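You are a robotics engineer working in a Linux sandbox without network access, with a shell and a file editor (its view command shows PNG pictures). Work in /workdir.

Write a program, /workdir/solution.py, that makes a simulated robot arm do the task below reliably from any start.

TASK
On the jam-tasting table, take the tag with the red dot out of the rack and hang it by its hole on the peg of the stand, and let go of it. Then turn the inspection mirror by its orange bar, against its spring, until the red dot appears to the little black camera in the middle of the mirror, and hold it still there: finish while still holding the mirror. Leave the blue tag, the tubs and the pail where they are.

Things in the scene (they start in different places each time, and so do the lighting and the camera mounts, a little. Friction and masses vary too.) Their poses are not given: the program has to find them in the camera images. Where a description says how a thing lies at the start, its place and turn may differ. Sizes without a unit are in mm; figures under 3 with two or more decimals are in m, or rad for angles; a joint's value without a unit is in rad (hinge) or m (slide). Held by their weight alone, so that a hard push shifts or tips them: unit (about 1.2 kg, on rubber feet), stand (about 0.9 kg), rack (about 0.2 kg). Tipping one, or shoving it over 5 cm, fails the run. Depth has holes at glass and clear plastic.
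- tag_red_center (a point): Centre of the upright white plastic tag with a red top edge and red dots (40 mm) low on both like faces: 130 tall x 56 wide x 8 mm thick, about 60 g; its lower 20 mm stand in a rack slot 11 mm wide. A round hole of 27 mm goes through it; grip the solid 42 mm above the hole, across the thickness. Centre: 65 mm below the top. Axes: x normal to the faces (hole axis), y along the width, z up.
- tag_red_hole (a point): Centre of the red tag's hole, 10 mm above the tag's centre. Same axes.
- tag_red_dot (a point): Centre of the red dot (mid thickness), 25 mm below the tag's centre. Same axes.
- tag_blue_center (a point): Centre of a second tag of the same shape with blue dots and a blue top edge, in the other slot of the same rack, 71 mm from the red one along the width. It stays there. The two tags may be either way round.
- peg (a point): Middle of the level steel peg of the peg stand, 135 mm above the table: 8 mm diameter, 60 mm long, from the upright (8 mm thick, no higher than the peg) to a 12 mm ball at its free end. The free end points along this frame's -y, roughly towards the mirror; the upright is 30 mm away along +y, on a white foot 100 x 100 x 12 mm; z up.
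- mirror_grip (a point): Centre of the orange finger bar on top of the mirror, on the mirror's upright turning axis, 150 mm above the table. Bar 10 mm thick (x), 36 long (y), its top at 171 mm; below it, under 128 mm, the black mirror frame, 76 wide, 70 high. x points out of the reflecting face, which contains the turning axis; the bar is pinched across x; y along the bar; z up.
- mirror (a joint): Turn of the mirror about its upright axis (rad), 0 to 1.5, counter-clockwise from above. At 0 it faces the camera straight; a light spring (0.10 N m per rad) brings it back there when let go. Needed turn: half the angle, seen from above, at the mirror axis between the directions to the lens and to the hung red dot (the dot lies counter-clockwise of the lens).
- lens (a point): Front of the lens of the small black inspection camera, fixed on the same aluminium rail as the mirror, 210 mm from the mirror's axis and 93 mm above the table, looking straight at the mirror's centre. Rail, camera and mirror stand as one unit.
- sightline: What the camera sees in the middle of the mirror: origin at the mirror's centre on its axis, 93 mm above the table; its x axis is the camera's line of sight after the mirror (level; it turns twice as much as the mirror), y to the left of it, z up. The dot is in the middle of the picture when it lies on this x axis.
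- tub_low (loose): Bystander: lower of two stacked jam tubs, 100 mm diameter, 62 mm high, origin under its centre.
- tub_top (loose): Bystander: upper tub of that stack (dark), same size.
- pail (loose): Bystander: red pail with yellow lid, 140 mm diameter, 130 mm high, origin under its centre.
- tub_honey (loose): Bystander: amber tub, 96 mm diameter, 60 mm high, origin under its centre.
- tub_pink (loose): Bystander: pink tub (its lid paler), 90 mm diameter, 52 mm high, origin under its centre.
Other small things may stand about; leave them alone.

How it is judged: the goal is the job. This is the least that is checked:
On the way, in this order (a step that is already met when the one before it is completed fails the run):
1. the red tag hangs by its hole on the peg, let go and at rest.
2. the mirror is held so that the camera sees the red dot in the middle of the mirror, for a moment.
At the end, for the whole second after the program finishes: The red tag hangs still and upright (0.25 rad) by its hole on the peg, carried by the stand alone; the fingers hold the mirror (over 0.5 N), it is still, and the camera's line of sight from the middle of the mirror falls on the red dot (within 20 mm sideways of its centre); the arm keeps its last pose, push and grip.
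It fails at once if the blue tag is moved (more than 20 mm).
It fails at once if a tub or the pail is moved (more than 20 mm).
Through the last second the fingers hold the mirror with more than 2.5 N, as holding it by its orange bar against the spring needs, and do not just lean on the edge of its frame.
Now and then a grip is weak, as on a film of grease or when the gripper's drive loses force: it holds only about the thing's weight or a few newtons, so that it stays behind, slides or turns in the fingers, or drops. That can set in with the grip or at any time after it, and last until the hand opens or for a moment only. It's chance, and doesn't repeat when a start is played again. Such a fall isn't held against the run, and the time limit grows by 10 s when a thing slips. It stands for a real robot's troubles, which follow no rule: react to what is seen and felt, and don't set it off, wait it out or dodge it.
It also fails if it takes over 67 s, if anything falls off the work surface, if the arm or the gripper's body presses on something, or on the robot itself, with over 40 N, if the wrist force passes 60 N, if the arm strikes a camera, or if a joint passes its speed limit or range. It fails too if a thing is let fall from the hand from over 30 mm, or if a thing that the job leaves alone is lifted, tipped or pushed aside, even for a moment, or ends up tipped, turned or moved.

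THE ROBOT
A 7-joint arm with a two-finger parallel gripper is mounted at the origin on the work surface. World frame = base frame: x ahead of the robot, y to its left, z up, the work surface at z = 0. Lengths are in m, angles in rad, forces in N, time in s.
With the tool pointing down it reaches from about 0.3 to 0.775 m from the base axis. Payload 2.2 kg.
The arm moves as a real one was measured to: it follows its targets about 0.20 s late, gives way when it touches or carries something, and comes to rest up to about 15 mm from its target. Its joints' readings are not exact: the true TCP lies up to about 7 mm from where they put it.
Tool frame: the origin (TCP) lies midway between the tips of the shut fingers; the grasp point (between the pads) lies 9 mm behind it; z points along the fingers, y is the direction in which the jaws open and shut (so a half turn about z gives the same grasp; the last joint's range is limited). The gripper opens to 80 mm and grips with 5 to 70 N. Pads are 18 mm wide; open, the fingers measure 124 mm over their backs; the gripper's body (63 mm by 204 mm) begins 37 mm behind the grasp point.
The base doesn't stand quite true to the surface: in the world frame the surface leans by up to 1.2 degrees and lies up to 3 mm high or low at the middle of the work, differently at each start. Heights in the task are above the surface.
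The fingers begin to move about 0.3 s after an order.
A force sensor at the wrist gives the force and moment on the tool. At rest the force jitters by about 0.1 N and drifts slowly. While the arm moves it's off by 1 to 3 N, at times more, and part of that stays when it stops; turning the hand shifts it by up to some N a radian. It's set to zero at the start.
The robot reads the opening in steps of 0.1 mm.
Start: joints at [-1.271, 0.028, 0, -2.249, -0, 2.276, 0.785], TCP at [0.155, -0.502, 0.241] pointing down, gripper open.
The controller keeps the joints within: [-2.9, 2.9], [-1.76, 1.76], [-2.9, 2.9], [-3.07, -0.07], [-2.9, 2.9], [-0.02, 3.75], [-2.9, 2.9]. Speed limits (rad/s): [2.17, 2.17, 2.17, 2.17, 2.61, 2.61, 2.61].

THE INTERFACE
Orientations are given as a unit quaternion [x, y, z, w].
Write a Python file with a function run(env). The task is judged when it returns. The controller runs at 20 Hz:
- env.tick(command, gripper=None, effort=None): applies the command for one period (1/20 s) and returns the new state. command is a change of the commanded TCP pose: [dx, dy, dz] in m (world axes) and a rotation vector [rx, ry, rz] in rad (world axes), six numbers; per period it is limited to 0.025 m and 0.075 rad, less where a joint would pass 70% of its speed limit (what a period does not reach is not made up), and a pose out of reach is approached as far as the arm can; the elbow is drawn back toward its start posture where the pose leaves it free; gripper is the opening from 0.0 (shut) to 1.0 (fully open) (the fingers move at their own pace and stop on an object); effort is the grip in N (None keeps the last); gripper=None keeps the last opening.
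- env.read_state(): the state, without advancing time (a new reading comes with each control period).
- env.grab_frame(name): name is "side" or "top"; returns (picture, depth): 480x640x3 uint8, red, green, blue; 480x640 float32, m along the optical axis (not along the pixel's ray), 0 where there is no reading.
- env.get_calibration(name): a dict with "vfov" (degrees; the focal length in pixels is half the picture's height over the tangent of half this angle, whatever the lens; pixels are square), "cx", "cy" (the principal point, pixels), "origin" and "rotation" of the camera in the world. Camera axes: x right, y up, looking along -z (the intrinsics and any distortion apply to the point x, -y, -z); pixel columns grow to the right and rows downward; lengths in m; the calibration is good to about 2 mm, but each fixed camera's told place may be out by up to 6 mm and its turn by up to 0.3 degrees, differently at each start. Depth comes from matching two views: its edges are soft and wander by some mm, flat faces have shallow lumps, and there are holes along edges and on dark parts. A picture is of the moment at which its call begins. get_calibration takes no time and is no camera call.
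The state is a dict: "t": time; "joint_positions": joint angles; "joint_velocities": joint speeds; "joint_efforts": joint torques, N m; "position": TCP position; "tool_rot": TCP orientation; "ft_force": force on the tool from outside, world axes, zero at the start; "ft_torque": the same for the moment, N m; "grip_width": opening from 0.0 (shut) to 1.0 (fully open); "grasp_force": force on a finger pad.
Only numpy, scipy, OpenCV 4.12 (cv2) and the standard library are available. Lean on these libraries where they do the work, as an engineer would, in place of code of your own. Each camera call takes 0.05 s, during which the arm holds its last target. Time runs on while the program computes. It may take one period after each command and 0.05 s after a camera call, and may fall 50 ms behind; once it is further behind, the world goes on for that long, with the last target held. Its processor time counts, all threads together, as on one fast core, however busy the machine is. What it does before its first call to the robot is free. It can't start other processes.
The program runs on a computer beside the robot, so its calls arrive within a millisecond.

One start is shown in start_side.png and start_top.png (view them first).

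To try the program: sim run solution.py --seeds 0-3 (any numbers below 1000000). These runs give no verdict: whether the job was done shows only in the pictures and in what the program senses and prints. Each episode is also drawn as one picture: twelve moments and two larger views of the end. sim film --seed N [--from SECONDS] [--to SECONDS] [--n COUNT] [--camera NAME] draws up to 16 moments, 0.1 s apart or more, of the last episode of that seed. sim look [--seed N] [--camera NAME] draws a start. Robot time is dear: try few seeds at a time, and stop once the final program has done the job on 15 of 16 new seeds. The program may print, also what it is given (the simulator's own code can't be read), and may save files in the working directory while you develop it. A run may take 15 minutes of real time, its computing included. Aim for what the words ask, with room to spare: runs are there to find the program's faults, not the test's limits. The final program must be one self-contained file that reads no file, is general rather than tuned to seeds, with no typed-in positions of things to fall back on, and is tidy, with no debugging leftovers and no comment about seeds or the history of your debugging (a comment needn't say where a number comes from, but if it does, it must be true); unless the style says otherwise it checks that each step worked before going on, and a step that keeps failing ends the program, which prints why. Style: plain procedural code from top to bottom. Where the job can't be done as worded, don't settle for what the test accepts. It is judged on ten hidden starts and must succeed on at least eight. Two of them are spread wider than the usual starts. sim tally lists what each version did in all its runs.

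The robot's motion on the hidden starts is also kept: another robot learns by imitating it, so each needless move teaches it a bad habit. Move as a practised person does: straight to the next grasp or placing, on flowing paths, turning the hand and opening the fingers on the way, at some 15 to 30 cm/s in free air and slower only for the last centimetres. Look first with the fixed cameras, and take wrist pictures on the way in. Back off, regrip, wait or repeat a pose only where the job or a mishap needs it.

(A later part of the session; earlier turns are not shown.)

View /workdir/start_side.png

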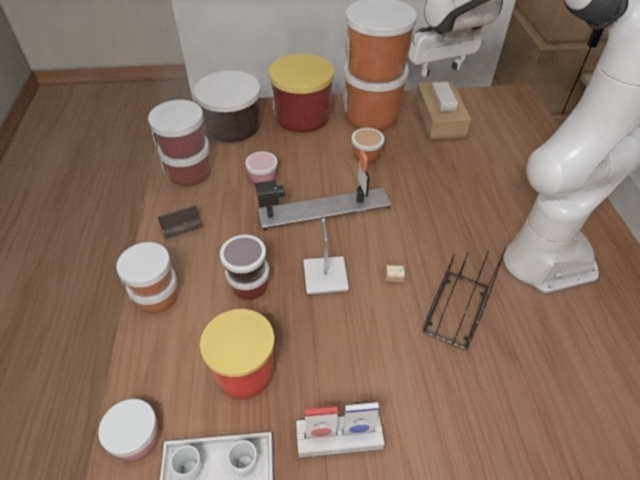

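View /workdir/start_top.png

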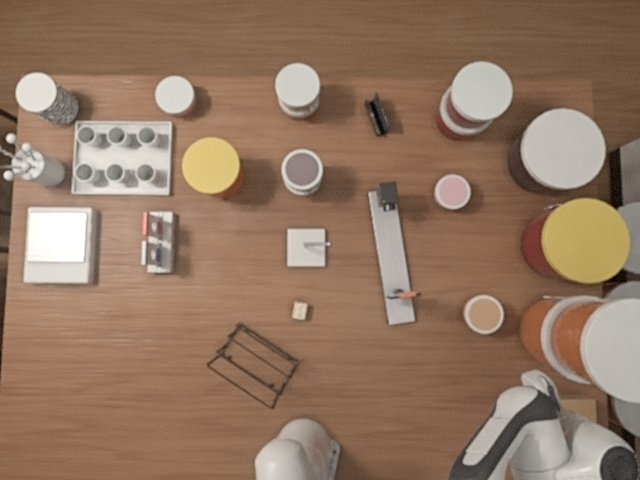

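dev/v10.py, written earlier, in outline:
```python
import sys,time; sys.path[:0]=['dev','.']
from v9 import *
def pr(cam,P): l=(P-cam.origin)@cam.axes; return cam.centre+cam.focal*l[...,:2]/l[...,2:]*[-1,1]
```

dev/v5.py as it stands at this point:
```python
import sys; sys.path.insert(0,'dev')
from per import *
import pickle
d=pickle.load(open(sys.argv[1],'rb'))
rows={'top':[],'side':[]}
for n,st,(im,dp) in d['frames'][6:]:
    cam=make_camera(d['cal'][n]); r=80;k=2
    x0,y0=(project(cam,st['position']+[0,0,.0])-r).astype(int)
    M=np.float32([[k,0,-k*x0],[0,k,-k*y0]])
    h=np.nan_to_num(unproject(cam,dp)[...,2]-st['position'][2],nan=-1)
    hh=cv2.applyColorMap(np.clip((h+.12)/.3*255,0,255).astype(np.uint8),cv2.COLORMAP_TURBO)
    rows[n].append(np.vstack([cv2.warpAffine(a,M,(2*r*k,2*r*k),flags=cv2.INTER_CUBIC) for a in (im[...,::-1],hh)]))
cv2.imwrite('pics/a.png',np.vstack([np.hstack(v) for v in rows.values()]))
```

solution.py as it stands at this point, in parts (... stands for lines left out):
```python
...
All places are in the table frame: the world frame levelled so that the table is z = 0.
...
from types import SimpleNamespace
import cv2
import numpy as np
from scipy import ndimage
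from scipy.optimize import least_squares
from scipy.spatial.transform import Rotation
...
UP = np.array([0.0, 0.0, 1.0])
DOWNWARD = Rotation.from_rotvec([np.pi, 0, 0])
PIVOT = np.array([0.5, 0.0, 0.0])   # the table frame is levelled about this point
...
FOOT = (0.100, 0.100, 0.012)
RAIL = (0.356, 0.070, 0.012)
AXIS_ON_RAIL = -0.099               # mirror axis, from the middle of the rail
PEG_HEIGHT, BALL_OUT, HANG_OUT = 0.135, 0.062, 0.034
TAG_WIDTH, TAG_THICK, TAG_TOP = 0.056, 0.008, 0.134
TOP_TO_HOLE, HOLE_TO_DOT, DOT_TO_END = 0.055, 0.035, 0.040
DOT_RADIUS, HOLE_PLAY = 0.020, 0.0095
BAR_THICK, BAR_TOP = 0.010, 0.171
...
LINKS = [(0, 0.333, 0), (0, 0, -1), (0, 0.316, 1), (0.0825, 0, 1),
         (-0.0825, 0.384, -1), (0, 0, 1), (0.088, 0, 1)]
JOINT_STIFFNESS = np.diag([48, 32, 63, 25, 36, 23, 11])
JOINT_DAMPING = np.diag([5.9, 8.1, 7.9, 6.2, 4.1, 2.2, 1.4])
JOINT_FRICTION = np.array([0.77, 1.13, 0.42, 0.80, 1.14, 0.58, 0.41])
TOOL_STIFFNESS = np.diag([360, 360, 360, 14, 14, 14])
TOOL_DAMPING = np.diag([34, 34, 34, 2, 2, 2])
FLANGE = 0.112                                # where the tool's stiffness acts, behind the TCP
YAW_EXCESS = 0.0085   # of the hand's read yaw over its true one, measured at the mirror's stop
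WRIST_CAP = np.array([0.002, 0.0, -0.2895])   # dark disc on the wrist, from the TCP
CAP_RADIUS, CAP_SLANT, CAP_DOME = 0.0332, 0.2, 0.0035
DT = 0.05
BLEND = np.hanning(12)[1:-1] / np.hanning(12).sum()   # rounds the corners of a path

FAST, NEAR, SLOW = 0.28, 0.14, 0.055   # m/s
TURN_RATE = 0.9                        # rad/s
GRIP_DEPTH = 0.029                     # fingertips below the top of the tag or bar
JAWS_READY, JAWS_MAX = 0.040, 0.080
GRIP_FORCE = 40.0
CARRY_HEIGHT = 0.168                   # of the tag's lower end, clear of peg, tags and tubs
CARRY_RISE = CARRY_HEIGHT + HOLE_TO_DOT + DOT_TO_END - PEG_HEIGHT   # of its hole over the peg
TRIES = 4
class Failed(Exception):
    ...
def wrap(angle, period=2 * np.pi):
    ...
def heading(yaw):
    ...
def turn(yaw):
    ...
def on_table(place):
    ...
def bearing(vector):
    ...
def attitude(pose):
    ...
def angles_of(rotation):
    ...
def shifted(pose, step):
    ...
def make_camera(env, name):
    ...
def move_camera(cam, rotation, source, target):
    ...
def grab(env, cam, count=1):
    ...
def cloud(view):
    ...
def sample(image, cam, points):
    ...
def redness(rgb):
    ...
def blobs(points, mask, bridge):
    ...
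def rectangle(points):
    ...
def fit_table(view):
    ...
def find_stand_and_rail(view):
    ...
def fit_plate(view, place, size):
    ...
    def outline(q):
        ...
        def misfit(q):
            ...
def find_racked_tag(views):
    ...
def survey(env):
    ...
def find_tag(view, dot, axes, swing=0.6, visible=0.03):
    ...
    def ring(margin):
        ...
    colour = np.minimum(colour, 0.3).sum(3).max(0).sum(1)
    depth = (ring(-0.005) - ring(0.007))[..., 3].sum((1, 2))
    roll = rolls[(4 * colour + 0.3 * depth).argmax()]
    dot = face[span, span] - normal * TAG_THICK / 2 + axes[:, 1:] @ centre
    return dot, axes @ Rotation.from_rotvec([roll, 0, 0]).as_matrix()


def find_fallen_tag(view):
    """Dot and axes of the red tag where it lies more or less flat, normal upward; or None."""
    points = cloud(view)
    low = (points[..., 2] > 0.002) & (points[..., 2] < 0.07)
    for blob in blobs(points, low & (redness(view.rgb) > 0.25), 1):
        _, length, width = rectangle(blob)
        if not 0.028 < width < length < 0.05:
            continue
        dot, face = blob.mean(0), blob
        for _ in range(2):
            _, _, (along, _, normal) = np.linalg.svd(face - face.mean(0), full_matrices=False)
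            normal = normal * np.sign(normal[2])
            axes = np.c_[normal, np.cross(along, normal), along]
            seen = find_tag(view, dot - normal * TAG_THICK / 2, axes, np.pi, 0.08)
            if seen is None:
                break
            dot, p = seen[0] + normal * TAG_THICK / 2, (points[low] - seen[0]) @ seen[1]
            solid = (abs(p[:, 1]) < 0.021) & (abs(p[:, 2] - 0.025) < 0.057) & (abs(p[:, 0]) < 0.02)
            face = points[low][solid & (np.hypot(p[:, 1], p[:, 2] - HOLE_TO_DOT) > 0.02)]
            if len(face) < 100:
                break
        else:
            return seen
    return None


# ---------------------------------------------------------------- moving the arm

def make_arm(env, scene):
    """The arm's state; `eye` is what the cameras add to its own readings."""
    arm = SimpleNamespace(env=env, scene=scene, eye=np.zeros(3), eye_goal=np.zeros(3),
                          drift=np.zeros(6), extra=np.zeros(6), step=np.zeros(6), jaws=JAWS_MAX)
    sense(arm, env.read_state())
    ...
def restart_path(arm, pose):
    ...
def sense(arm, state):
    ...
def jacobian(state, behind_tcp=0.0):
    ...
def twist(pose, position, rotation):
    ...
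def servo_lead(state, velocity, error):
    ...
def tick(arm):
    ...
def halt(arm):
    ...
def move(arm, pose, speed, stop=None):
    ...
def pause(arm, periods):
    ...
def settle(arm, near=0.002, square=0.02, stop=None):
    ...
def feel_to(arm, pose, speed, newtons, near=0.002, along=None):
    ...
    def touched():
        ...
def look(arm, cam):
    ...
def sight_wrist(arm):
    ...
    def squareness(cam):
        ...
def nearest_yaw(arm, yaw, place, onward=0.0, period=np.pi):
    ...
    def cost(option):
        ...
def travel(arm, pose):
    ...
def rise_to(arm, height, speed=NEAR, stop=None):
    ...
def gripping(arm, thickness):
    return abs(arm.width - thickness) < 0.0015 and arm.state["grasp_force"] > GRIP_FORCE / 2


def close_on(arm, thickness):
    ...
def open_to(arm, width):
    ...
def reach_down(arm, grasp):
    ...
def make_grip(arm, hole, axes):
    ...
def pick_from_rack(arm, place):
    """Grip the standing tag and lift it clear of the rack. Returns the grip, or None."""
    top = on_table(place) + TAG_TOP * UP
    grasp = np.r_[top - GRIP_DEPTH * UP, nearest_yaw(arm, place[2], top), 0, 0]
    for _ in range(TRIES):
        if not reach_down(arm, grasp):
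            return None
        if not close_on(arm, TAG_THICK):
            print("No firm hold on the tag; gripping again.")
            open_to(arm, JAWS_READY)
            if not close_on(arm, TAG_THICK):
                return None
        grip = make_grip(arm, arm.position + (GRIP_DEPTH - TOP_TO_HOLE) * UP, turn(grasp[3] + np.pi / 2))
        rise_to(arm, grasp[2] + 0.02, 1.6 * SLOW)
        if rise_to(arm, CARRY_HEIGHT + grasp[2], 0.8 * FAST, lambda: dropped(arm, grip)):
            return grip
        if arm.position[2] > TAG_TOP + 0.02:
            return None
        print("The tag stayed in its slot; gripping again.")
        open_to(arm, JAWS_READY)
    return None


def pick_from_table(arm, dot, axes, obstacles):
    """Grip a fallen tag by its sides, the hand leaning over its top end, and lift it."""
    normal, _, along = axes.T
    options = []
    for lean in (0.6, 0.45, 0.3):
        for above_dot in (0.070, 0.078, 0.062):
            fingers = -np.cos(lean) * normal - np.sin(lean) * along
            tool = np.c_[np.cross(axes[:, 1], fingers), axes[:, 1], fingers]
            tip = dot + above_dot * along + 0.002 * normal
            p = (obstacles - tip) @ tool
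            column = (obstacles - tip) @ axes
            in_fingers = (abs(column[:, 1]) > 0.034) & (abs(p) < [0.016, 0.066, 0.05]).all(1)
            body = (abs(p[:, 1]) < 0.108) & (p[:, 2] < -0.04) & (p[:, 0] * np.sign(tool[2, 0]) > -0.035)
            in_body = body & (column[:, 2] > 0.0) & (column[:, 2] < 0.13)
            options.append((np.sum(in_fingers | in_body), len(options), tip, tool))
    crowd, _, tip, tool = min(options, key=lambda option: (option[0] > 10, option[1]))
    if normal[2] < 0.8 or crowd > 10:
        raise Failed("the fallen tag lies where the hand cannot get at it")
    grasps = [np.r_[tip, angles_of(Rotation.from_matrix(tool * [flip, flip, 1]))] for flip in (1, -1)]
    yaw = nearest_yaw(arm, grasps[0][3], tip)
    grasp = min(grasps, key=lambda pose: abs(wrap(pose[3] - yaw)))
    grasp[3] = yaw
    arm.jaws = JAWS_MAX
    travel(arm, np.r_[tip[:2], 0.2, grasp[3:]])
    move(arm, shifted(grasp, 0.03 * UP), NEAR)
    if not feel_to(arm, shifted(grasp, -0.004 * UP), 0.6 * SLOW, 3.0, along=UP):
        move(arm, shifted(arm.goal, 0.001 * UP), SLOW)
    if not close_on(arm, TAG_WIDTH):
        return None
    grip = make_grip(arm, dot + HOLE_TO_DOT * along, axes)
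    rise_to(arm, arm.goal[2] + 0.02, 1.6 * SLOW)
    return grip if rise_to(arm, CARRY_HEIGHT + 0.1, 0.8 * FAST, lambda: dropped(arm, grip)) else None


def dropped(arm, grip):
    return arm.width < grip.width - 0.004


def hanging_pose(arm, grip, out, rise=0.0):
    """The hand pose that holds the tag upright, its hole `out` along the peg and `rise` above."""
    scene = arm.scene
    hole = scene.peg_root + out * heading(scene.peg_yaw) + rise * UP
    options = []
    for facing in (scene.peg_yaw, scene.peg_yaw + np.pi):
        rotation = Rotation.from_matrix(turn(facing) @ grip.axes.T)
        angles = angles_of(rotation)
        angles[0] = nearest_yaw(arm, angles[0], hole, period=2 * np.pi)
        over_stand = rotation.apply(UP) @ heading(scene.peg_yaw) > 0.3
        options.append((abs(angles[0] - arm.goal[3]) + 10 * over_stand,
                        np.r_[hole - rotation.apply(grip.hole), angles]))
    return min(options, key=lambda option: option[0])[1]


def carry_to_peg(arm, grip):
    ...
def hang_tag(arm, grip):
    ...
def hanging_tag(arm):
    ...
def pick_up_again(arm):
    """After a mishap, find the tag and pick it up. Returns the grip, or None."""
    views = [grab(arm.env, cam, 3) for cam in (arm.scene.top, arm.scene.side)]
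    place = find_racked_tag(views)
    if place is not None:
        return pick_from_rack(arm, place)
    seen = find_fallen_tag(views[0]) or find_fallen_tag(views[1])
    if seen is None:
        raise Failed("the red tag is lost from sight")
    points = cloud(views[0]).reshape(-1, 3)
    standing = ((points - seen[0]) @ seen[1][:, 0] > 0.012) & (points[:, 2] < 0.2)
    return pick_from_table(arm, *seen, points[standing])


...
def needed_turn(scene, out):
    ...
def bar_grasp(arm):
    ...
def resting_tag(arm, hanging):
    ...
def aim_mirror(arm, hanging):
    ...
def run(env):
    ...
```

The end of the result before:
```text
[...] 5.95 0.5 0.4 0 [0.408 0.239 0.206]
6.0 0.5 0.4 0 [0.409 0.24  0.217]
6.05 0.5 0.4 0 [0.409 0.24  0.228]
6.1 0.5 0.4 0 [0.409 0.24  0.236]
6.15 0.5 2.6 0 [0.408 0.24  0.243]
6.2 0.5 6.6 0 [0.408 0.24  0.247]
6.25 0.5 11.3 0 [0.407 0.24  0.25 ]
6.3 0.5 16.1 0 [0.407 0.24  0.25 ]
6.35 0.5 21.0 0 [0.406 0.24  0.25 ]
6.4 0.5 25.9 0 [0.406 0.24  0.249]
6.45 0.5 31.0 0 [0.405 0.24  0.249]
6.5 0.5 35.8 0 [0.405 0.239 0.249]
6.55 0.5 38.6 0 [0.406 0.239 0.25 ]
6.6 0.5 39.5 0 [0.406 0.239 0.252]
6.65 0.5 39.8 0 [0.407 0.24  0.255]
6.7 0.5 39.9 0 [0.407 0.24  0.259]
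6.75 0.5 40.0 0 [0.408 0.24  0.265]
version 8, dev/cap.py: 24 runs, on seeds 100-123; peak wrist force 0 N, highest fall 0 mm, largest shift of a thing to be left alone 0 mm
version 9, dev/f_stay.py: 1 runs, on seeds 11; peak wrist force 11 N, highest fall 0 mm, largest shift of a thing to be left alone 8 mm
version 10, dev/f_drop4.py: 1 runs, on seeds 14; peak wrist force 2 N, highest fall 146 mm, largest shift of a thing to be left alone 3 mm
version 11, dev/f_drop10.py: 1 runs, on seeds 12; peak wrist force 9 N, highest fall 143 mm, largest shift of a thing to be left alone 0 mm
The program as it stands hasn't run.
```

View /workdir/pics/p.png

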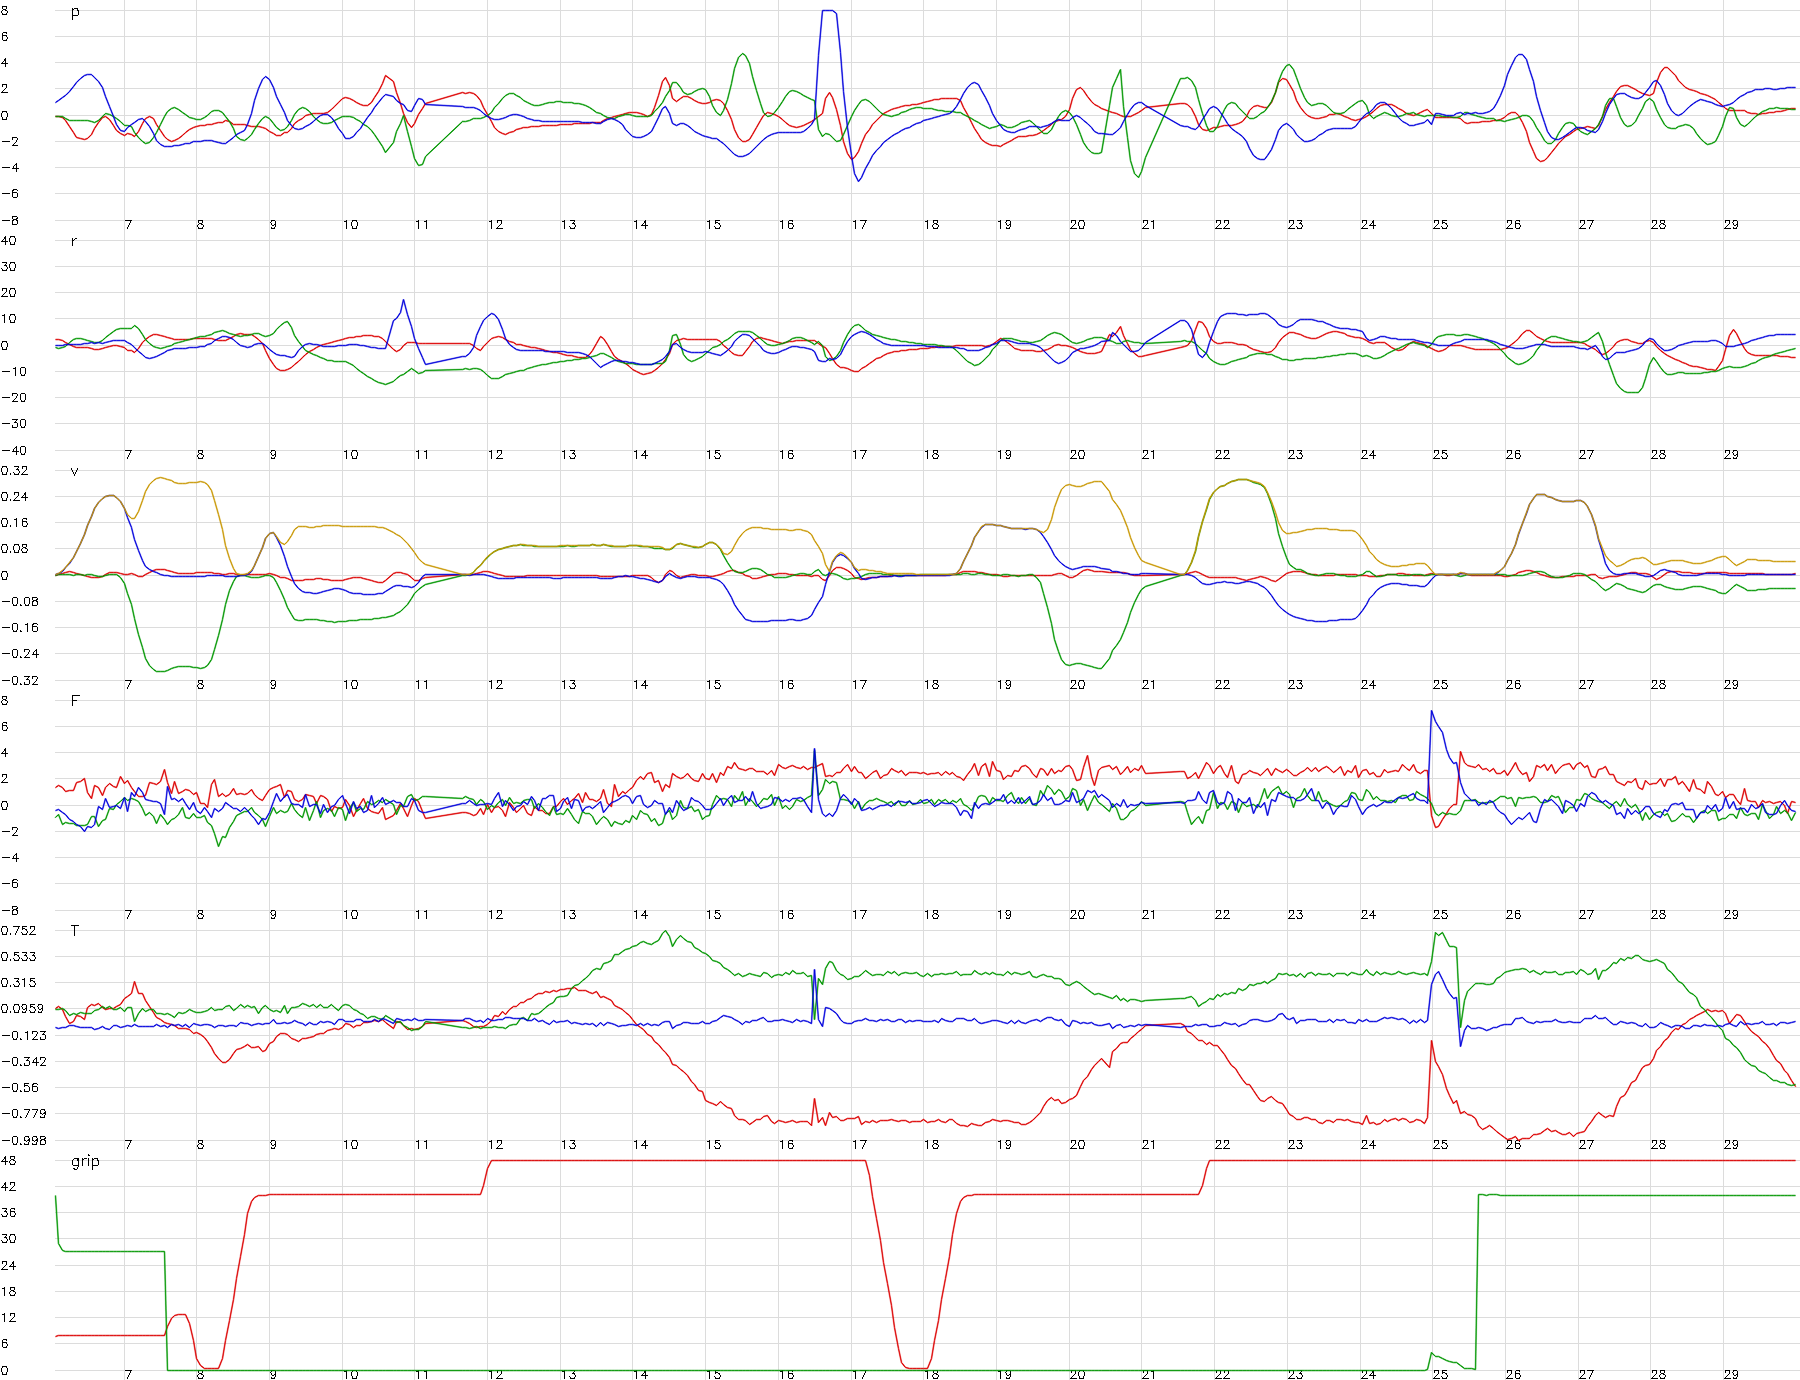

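```bash
cd /workdir; sim tally | head -8 | tail -4; cat > dev/v17.py <<'E'
import sys; sys.path[:0]=['dev','.']
from v10 import *
for fn in sys.argv[1:]:
  d,e,sc=loadrun(fn); a=grab(e,sc.top,2); e.d['top']=[f[2] for f in d['frames'][-4:] if f[0]=='top']; b=grab(e,sc.top,2)
  yaw=wrap(sc.tag[2],np.pi); A=turn(yaw); x,y=np.meshgrid(np.arange(-.14,.14,.001),np.arange(-.05,.05,.001)); P=on_table(sc.tag)+np.dstack([x,y,0*x+.024])@A.T
  h=sample(cloud(a)[...,2].copy(),a.cam,P); m=(h>.015); c=np.array([x[m].mean(),0,0])@A.T+on_table(sc.tag)
  def rack(v):
    x,y=np.meshgrid(np.arange(-.1,.1,.0005),np.arange(-.05,.05,.0005)); im=sample(v.rgb,v.cam,c+np.dstack([x,y,0*x+.024])@A.T); g=ndimage.gaussian_filter(im[...,2]/im[...,0],2); g=g>.83
    g=ndimage.binary_fill_holes(g); o=[]
    for k in (slice(55,70),slice(330,345)):
      ys=np.where(g[:,k].mean(1)>.5)[0]; o.append(y[ys.min(),0] if len(ys) else np.nan)
    return np.array(o)*1000
  gf=[(round(r[3]['t'],1),round(r[3]['grasp_force'])) for r in d['rec'] if r[1]==0 and 5<r[3]['grasp_force']<36]
  print(fn,'yaw %.2f'%yaw,'tag side %+.0f'%np.sign((on_table(sc.tag)-c)@A[:,0]),'rack ends shift',rack(b)-rack(a),'weak',len(gf),gf[:2],gf[-1:])
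E
python3 dev/v17.py logs/run_*
```

```text
version 5, dev/run.py: 4 runs, on seeds 0-1,3-4; peak wrist force 8 N, highest fall 0 mm, largest shift of a thing to be left alone 5 mm
version 6, dev/swing.py: 2 runs, on seeds 0,5; peak wrist force 4 N, highest fall 0 mm, largest shift of a thing to be left alone 1 mm
version 7, dev/stop.py: 6 runs, on seeds 10-15; peak wrist force 12 N, highest fall 0 mm, largest shift of a thing to be left alone 4 mm
version 8, dev/cap.py: 24 runs, on seeds 100-123; peak wrist force 0 N, highest fall 0 mm, largest shift of a thing to be left alone 0 mm
logs/run_390222.pkl yaw -0.04 tag side -1 rack ends shift [ 0. -1.] weak 0 [] []
logs/run_402195.pkl yaw 0.40 tag side -1 rack ends shift [7. 4.] weak 2 [(23.1, 5), (26.1, 33)] [(26.1, 33)]
logs/run_404390.pkl yaw -0.10 tag side -1 rack ends shift [-1.  0.] weak 1 [(15.7, 36)] [(15.7, 36)]
logs/run_408013.pkl yaw 0.39 tag side -1 rack ends shift [ 0.5 -0.5] weak 111 [(6.8, 31), (6.8, 30)] [(16.9, 35)]
logs/run_408180.pkl yaw 0.24 tag side +1 rack ends shift [2. 0.] weak 25 [(6.1, 29), (6.2, 27)] [(38.4, 34)]
logs/run_412095.pkl yaw -0.67 tag side +1 rack ends shift [ 0.5 -3. ] weak 0 [] []
logs/run_421143.pkl yaw 0.14 tag side -1 rack ends shift [2.5 1.5] weak 109 [(5.4, 26), (5.5, 24)] [(15.5, 36)]
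logs/run_424635.pkl yaw -0.75 tag side -1 rack ends shift [-2.  -0.5] weak 0 [] []
logs/run_426128.pkl yaw 0.37 tag side -1 rack ends shift [ 3.5 -0.5] weak 1 [(16.1, 33)] [(16.1, 33)]
logs/run_454227.pkl yaw 0.21 tag side +1 rack ends shift [1. 2.] weak 1 [(15.8, 35)] [(15.8, 35)]
logs/run_459319.pkl yaw -0.06 tag side -1 rack ends shift [ 0.  -0.5] weak 1 [(16.0, 33)] [(16.0, 33)]
```

```bash
cd /workdir; python3 - <<'E'
import pickle,numpy as np
for f in ('408013','421143','408180'):
  d=pickle.load(open(f'logs/run_{f}.pkl','rb')); print(f,[(round(r[3]['t'],1),round(r[3]['grip_width']*80,1),round(r[3]['grasp_force'])) for r in d['rec'] if 5<r[3]['t']<12.5][::5])
s=open('/workdir/solution.py').read()
s=s.replace("[0.002, 0.0, -0.2895]","[0.002, 0.0025, -0.291]").replace("> GRIP_FORCE / 2","> GRIP_FORCE / 3").replace("arm.position[2] > TAG_TOP + 0.02","arm.position[2] > TAG_TOP + 0.04")

a=s.index("def find_fallen_tag"); b=s.index("# ---------------------------------------------------------------- moving")
s=s[:a]+'''def find_fallen_tag(view):
    """Dot and axes of the red tag where it lies on the table, or None."""
    points = cloud(view)
    low = (points[..., 2] > 0.002) & (points[..., 2] < 0.07)
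    for face in blobs(points, low & (redness(view.rgb) > 0.25), 1):
        dot = face.mean(0)
        spread = np.linalg.svd(face - dot, compute_uv=False) / np.sqrt(len(face))
        if not 0.007 < spread[1] < spread[0] < 0.014:
            continue
        # The plane is fitted to the dot first, then to the whole face.
        for _ in range(3):
            _, _, (along, _, normal) = np.linalg.svd(face - face.mean(0), full_matrices=False)
            normal = normal * np.sign(normal @ (view.cam.origin - dot))
            axes = np.c_[normal, np.cross(along, normal), along]
            seen = find_tag(view, dot, axes, np.pi, 0.08)
            if seen is None:
                break
            dot, p = seen[0], (points[low] - seen[0]) @ seen[1]
            on_face = (abs(p - [TAG_THICK / 2, 0, 0.025]) < [0.015, 0.021, 0.057]).all(1)
            face = points[low][on_face & (np.hypot(p[:, 1], p[:, 2] - HOLE_TO_DOT) > 0.02)]
            if len(face) < 100:
                break
        else:
            return seen
    return None


'''+s[b:]
a=s.index("def pick_from_table"); b=s.index("def dropped")
s=s[:a]+'''def crowding(obstacles, tip, tool, jaws):
    """How many obstacle points the hand would meet on its way down to this grasp."""
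    boxes = [(0.023, [0.015, jaws / 2 + 0.028, 0.023]), (0.078, [0.036, 0.110, 0.038]),
             (0.210, [0.065, 0.065, 0.100])]   # fingers, body, wrist: distance back, half sizes
    near = obstacles[np.linalg.norm(obstacles - tip, axis=1) < 0.35]
    p = (near - tip - np.arange(0, 0.16, 0.015)[:, None, None] * UP) @ tool
    inside = [(abs(p + [0, 0, back]) < half).all(2) for back, half in boxes]
    return np.any(inside, axis=(0, 1)).sum()


def pick_from_table(arm, dot, axes, points):
    """Grip the fallen tag, the hand leaning over its top end, and lift it. Returns the grip or None.

    Lying flat it is taken by its sides, standing on a long edge by its faces.
    """
    normal, width, along = axes.T
    flat = abs(normal[2]) > abs(width[2])
    jaw_line, upward = (width, normal) if flat else (normal, width)
    upward = upward * np.sign(upward[2])
    span, jaws = (TAG_WIDTH, JAWS_MAX) if flat else (TAG_THICK, JAWS_READY)
    own = (abs((points - dot) @ axes - [0, 0, 0.025]) < [0.016, 0.038, 0.075]).all(1)
    obstacles = points[~own & (points[:, 2] > 0.01) & (points[:, 2] < 0.2)]
    for lean, above_dot in [(a, b) for a in (0.65, 0.5, 0.35) for b in (0.070, 0.062, 0.078)]:
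        fingers = -np.cos(lean) * upward - np.sin(lean) * along
        tool = np.c_[np.cross(jaw_line, fingers), jaw_line, fingers]
        tip = dot + above_dot * along + (0.0 if flat else 0.002) * upward
        if upward[2] > 0.8 and crowding(obstacles, tip, tool, jaws) < 4:
            break
    else:
        raise Failed("the fallen tag lies where the hand cannot get at it")
    grasps = [np.r_[tip, angles_of(Rotation.from_matrix(tool * [flip, flip, 1]))] for flip in (1, -1)]
    yaw = nearest_yaw(arm, grasps[0][3], tip)
    grasp = min(grasps, key=lambda pose: abs(wrap(pose[3] - yaw)))
    grasp[3] = yaw

    arm.jaws = jaws
    travel(arm, np.r_[tip[:2], 0.22, grasp[3:]])
    move(arm, np.r_[tip[:2], 0.19, grasp[3:]], NEAR)
    if not feel_to(arm, shifted(grasp, 0.025 * UP), NEAR, 6.0, near=0.02):
        return None
    if not feel_to(arm, grasp, 0.6 * SLOW, 3.0, along=UP):   # the fingertips touch the table
        move(arm, shifted(arm.goal, 0.001 * UP), SLOW)
    if not close_on(arm, span):
        return None
    grip = make_grip(arm, dot + HOLE_TO_DOT * along, axes)
    rise_to(arm, arm.goal[2] + 0.02, 1.6 * SLOW)
    return grip if rise_to(arm, CARRY_HEIGHT + 0.1, 0.8 * FAST, lambda: dropped(arm, grip)) else None


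'''+s[b:]
s=s.replace('''    points = cloud(views[0]).reshape(-1, 3)
    standing = ((points - seen[0]) @ seen[1][:, 0] > 0.012) & (points[:, 2] < 0.2)
    return pick_from_table(arm, *seen, points[standing])
''','''    return pick_from_table(arm, *seen, cloud(views[0]).reshape(-1, 3))
''').replace('''    seen = find_fallen_tag(views[0]) or find_fallen_tag(views[1])
    if seen is None:
        raise Failed("the red tag is lost from sight")
''','''    found = [(abs(seen[1][:, 0] @ view.cam.axes[:, 2]), seen)
             for view in views if (seen := find_fallen_tag(view))]
    if not found:
        raise Failed("the red tag is lost from sight")
    seen = max(found, key=lambda option: option[0])[1]   # from the camera that faces it best
''')
s=s.replace('''        over_stand = rotation.apply(UP) @ heading(scene.peg_yaw) > 0.3
        options.append((abs(angles[0] - arm.goal[3]) + 10 * over_stand,
''','''        # A leaning hand must keep off the stand, and should not stretch the arm.
        awkward = max(-rotation.apply(UP) @ heading(yaw) for yaw in (scene.peg_yaw + np.pi, bearing(hole))) > 0.45
        options.append((abs(angles[0] - arm.goal[3]) + 10 * awkward,
''')
open('/workdir/solution.py','w').write(s)
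E
cat > dev/v18.py <<'E'
import sys; sys.path[:0]=['dev','.']
from v10 import *
O=[]
for fn in sys.argv[1:]:
  d,e,sc=loadrun(fn); F=d['frames']; k=[i for i in range(4,len(F)-5) if [f[0] for f in F[i:i+6]]==['top']*3+['side']*3][0]
  e.d['top']=[f[2] for f in F[k:k+3]]; e.d['side']=[f[2] for f in F[k+3:k+6]]
  for cam in (sc.top,sc.side):
    v=grab(e,cam,3); t=time.process_time(); s=find_fallen_tag(v); print(fn,cam.name,s and (s[0]*1000,s[1].T.ravel()*100),time.process_time()-t)
    if s: O.append(draw(v,s))
    if s:
      S.travel=lambda *a:1/0; c=S.__dict__.setdefault('c0',S.crowding); S.crowding=lambda *a:(print(c(*a),end=' '),c(*a))[1]; e.read_state=lambda:F[k][1]
      try: pick_from_table(make_arm(e,sc),*s,cloud(grab(e,sc.top,3)).reshape(-1,3))
      except Exception as x: print(x)
cv2.imwrite('pics/a.png',np.hstack(O))
E
python3 dev/v18.py logs/run_424635.pkl logs/run_408180.pkl
```

View /workdir/pics/a.png

```text
408013 [(5.0, 40.0, 0), (5.3, 40.0, 0), (5.5, 24.3, 0), (5.8, 7.7, 40), (6.0, 7.7, 40), (6.3, 7.7, 40), (6.5, 7.7, 40), (6.8, 7.8, 30), (7.0, 7.8, 30), (7.3, 7.8, 30), (7.5, 7.8, 30), (7.8, 7.8, 30), (8.1, 7.8, 30), (8.3, 7.8, 30), (8.6, 7.8, 30), (8.8, 7.8, 30), (9.1, 7.8, 30), (9.3, 7.8, 30), (9.6, 7.8, 30), (9.8, 7.8, 30), (10.1, 7.8, 30), (10.3, 7.8, 30), (10.6, 7.8, 30), (10.8, 7.8, 30), (11.1, 7.8, 30), (11.3, 7.8, 30), (11.6, 7.8, 30), (11.8, 7.8, 30), (12.1, 7.8, 30), (12.3, 7.8, 30)]
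421143 [(5.0, 19.5, 0), (5.3, 7.7, 40), (5.5, 7.8, 24), (5.8, 7.8, 24), (6.0, 7.8, 24), (6.3, 7.8, 24), (6.5, 7.8, 24), (6.8, 7.8, 24), (7.1, 7.8, 24), (7.3, 7.8, 24), (7.6, 7.8, 24), (7.8, 7.8, 24), (8.1, 7.8, 24), (8.3, 7.8, 24), (8.6, 7.8, 24), (8.8, 7.8, 24), (9.1, 7.8, 24), (9.3, 7.8, 24), (9.6, 7.8, 24), (9.8, 7.8, 24), (10.1, 7.8, 24), (10.3, 7.8, 24), (10.6, 7.8, 24), (10.8, 7.8, 24), (11.1, 7.8, 24), (11.3, 28.3, 0), (11.6, 39.9, 0), (11.8, 40.0, 0), (12.1, 40.0, 0), (12.3, 40.0, 0)]
408180 [(5.0, 40.0, 0), (5.3, 40.0, 0), (5.5, 37.8, 0), (5.8, 14.5, 0), (6.0, 7.7, 40), (6.3, 7.8, 27), (6.5, 7.8, 27), (6.8, 7.8, 27), (7.0, 7.8, 27), (7.3, 7.8, 27), (7.5, 7.8, 27), (7.8, 12.7, 0), (8.1, 0.9, 0), (8.3, 0.4, 0), (8.6, 21.0, 0), (8.8, 39.5, 0), (9.1, 40.0, 0), (9.3, 40.0, 0), (9.6, 40.0, 0), (9.8, 40.0, 0), (10.1, 40.0, 0), (10.3, 40.0, 0), (10.6, 40.0, 0), (10.8, 40.0, 0), (11.1, 40.0, 0), (11.8, 40.0, 0), (12.1, 50.8, 0), (12.3, 75.4, 0)]
logs/run_424635.pkl top None 0.01704910500000012
logs/run_424635.pkl side (array([484.1, 288.6,  26.2]), array([ 32.1,  94.3,   9. ,   5.7,   7.6, -99.6, -94.5,  32.5,  -2.9])) 0.423957814
0 division by zero
logs/run_408180.pkl top (array([484.1, 237.4,   3.5]), array([  1. ,  -0.7, 100. , -96.8,  25. ,   1.1, -25. , -96.8,  -0.4])) 0.5820488849999998
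57 50 62 34 30 40 0 division by zero
logs/run_408180.pkl side (array([481.3, 236. ,   2.6]), array([  2.4,   2. , 100. , -97.3,  22.8,   1.9, -22.8, -97.3,   2.5])) 0.15162497899999972
61 55 69 30 21 39 0 division by zero
```

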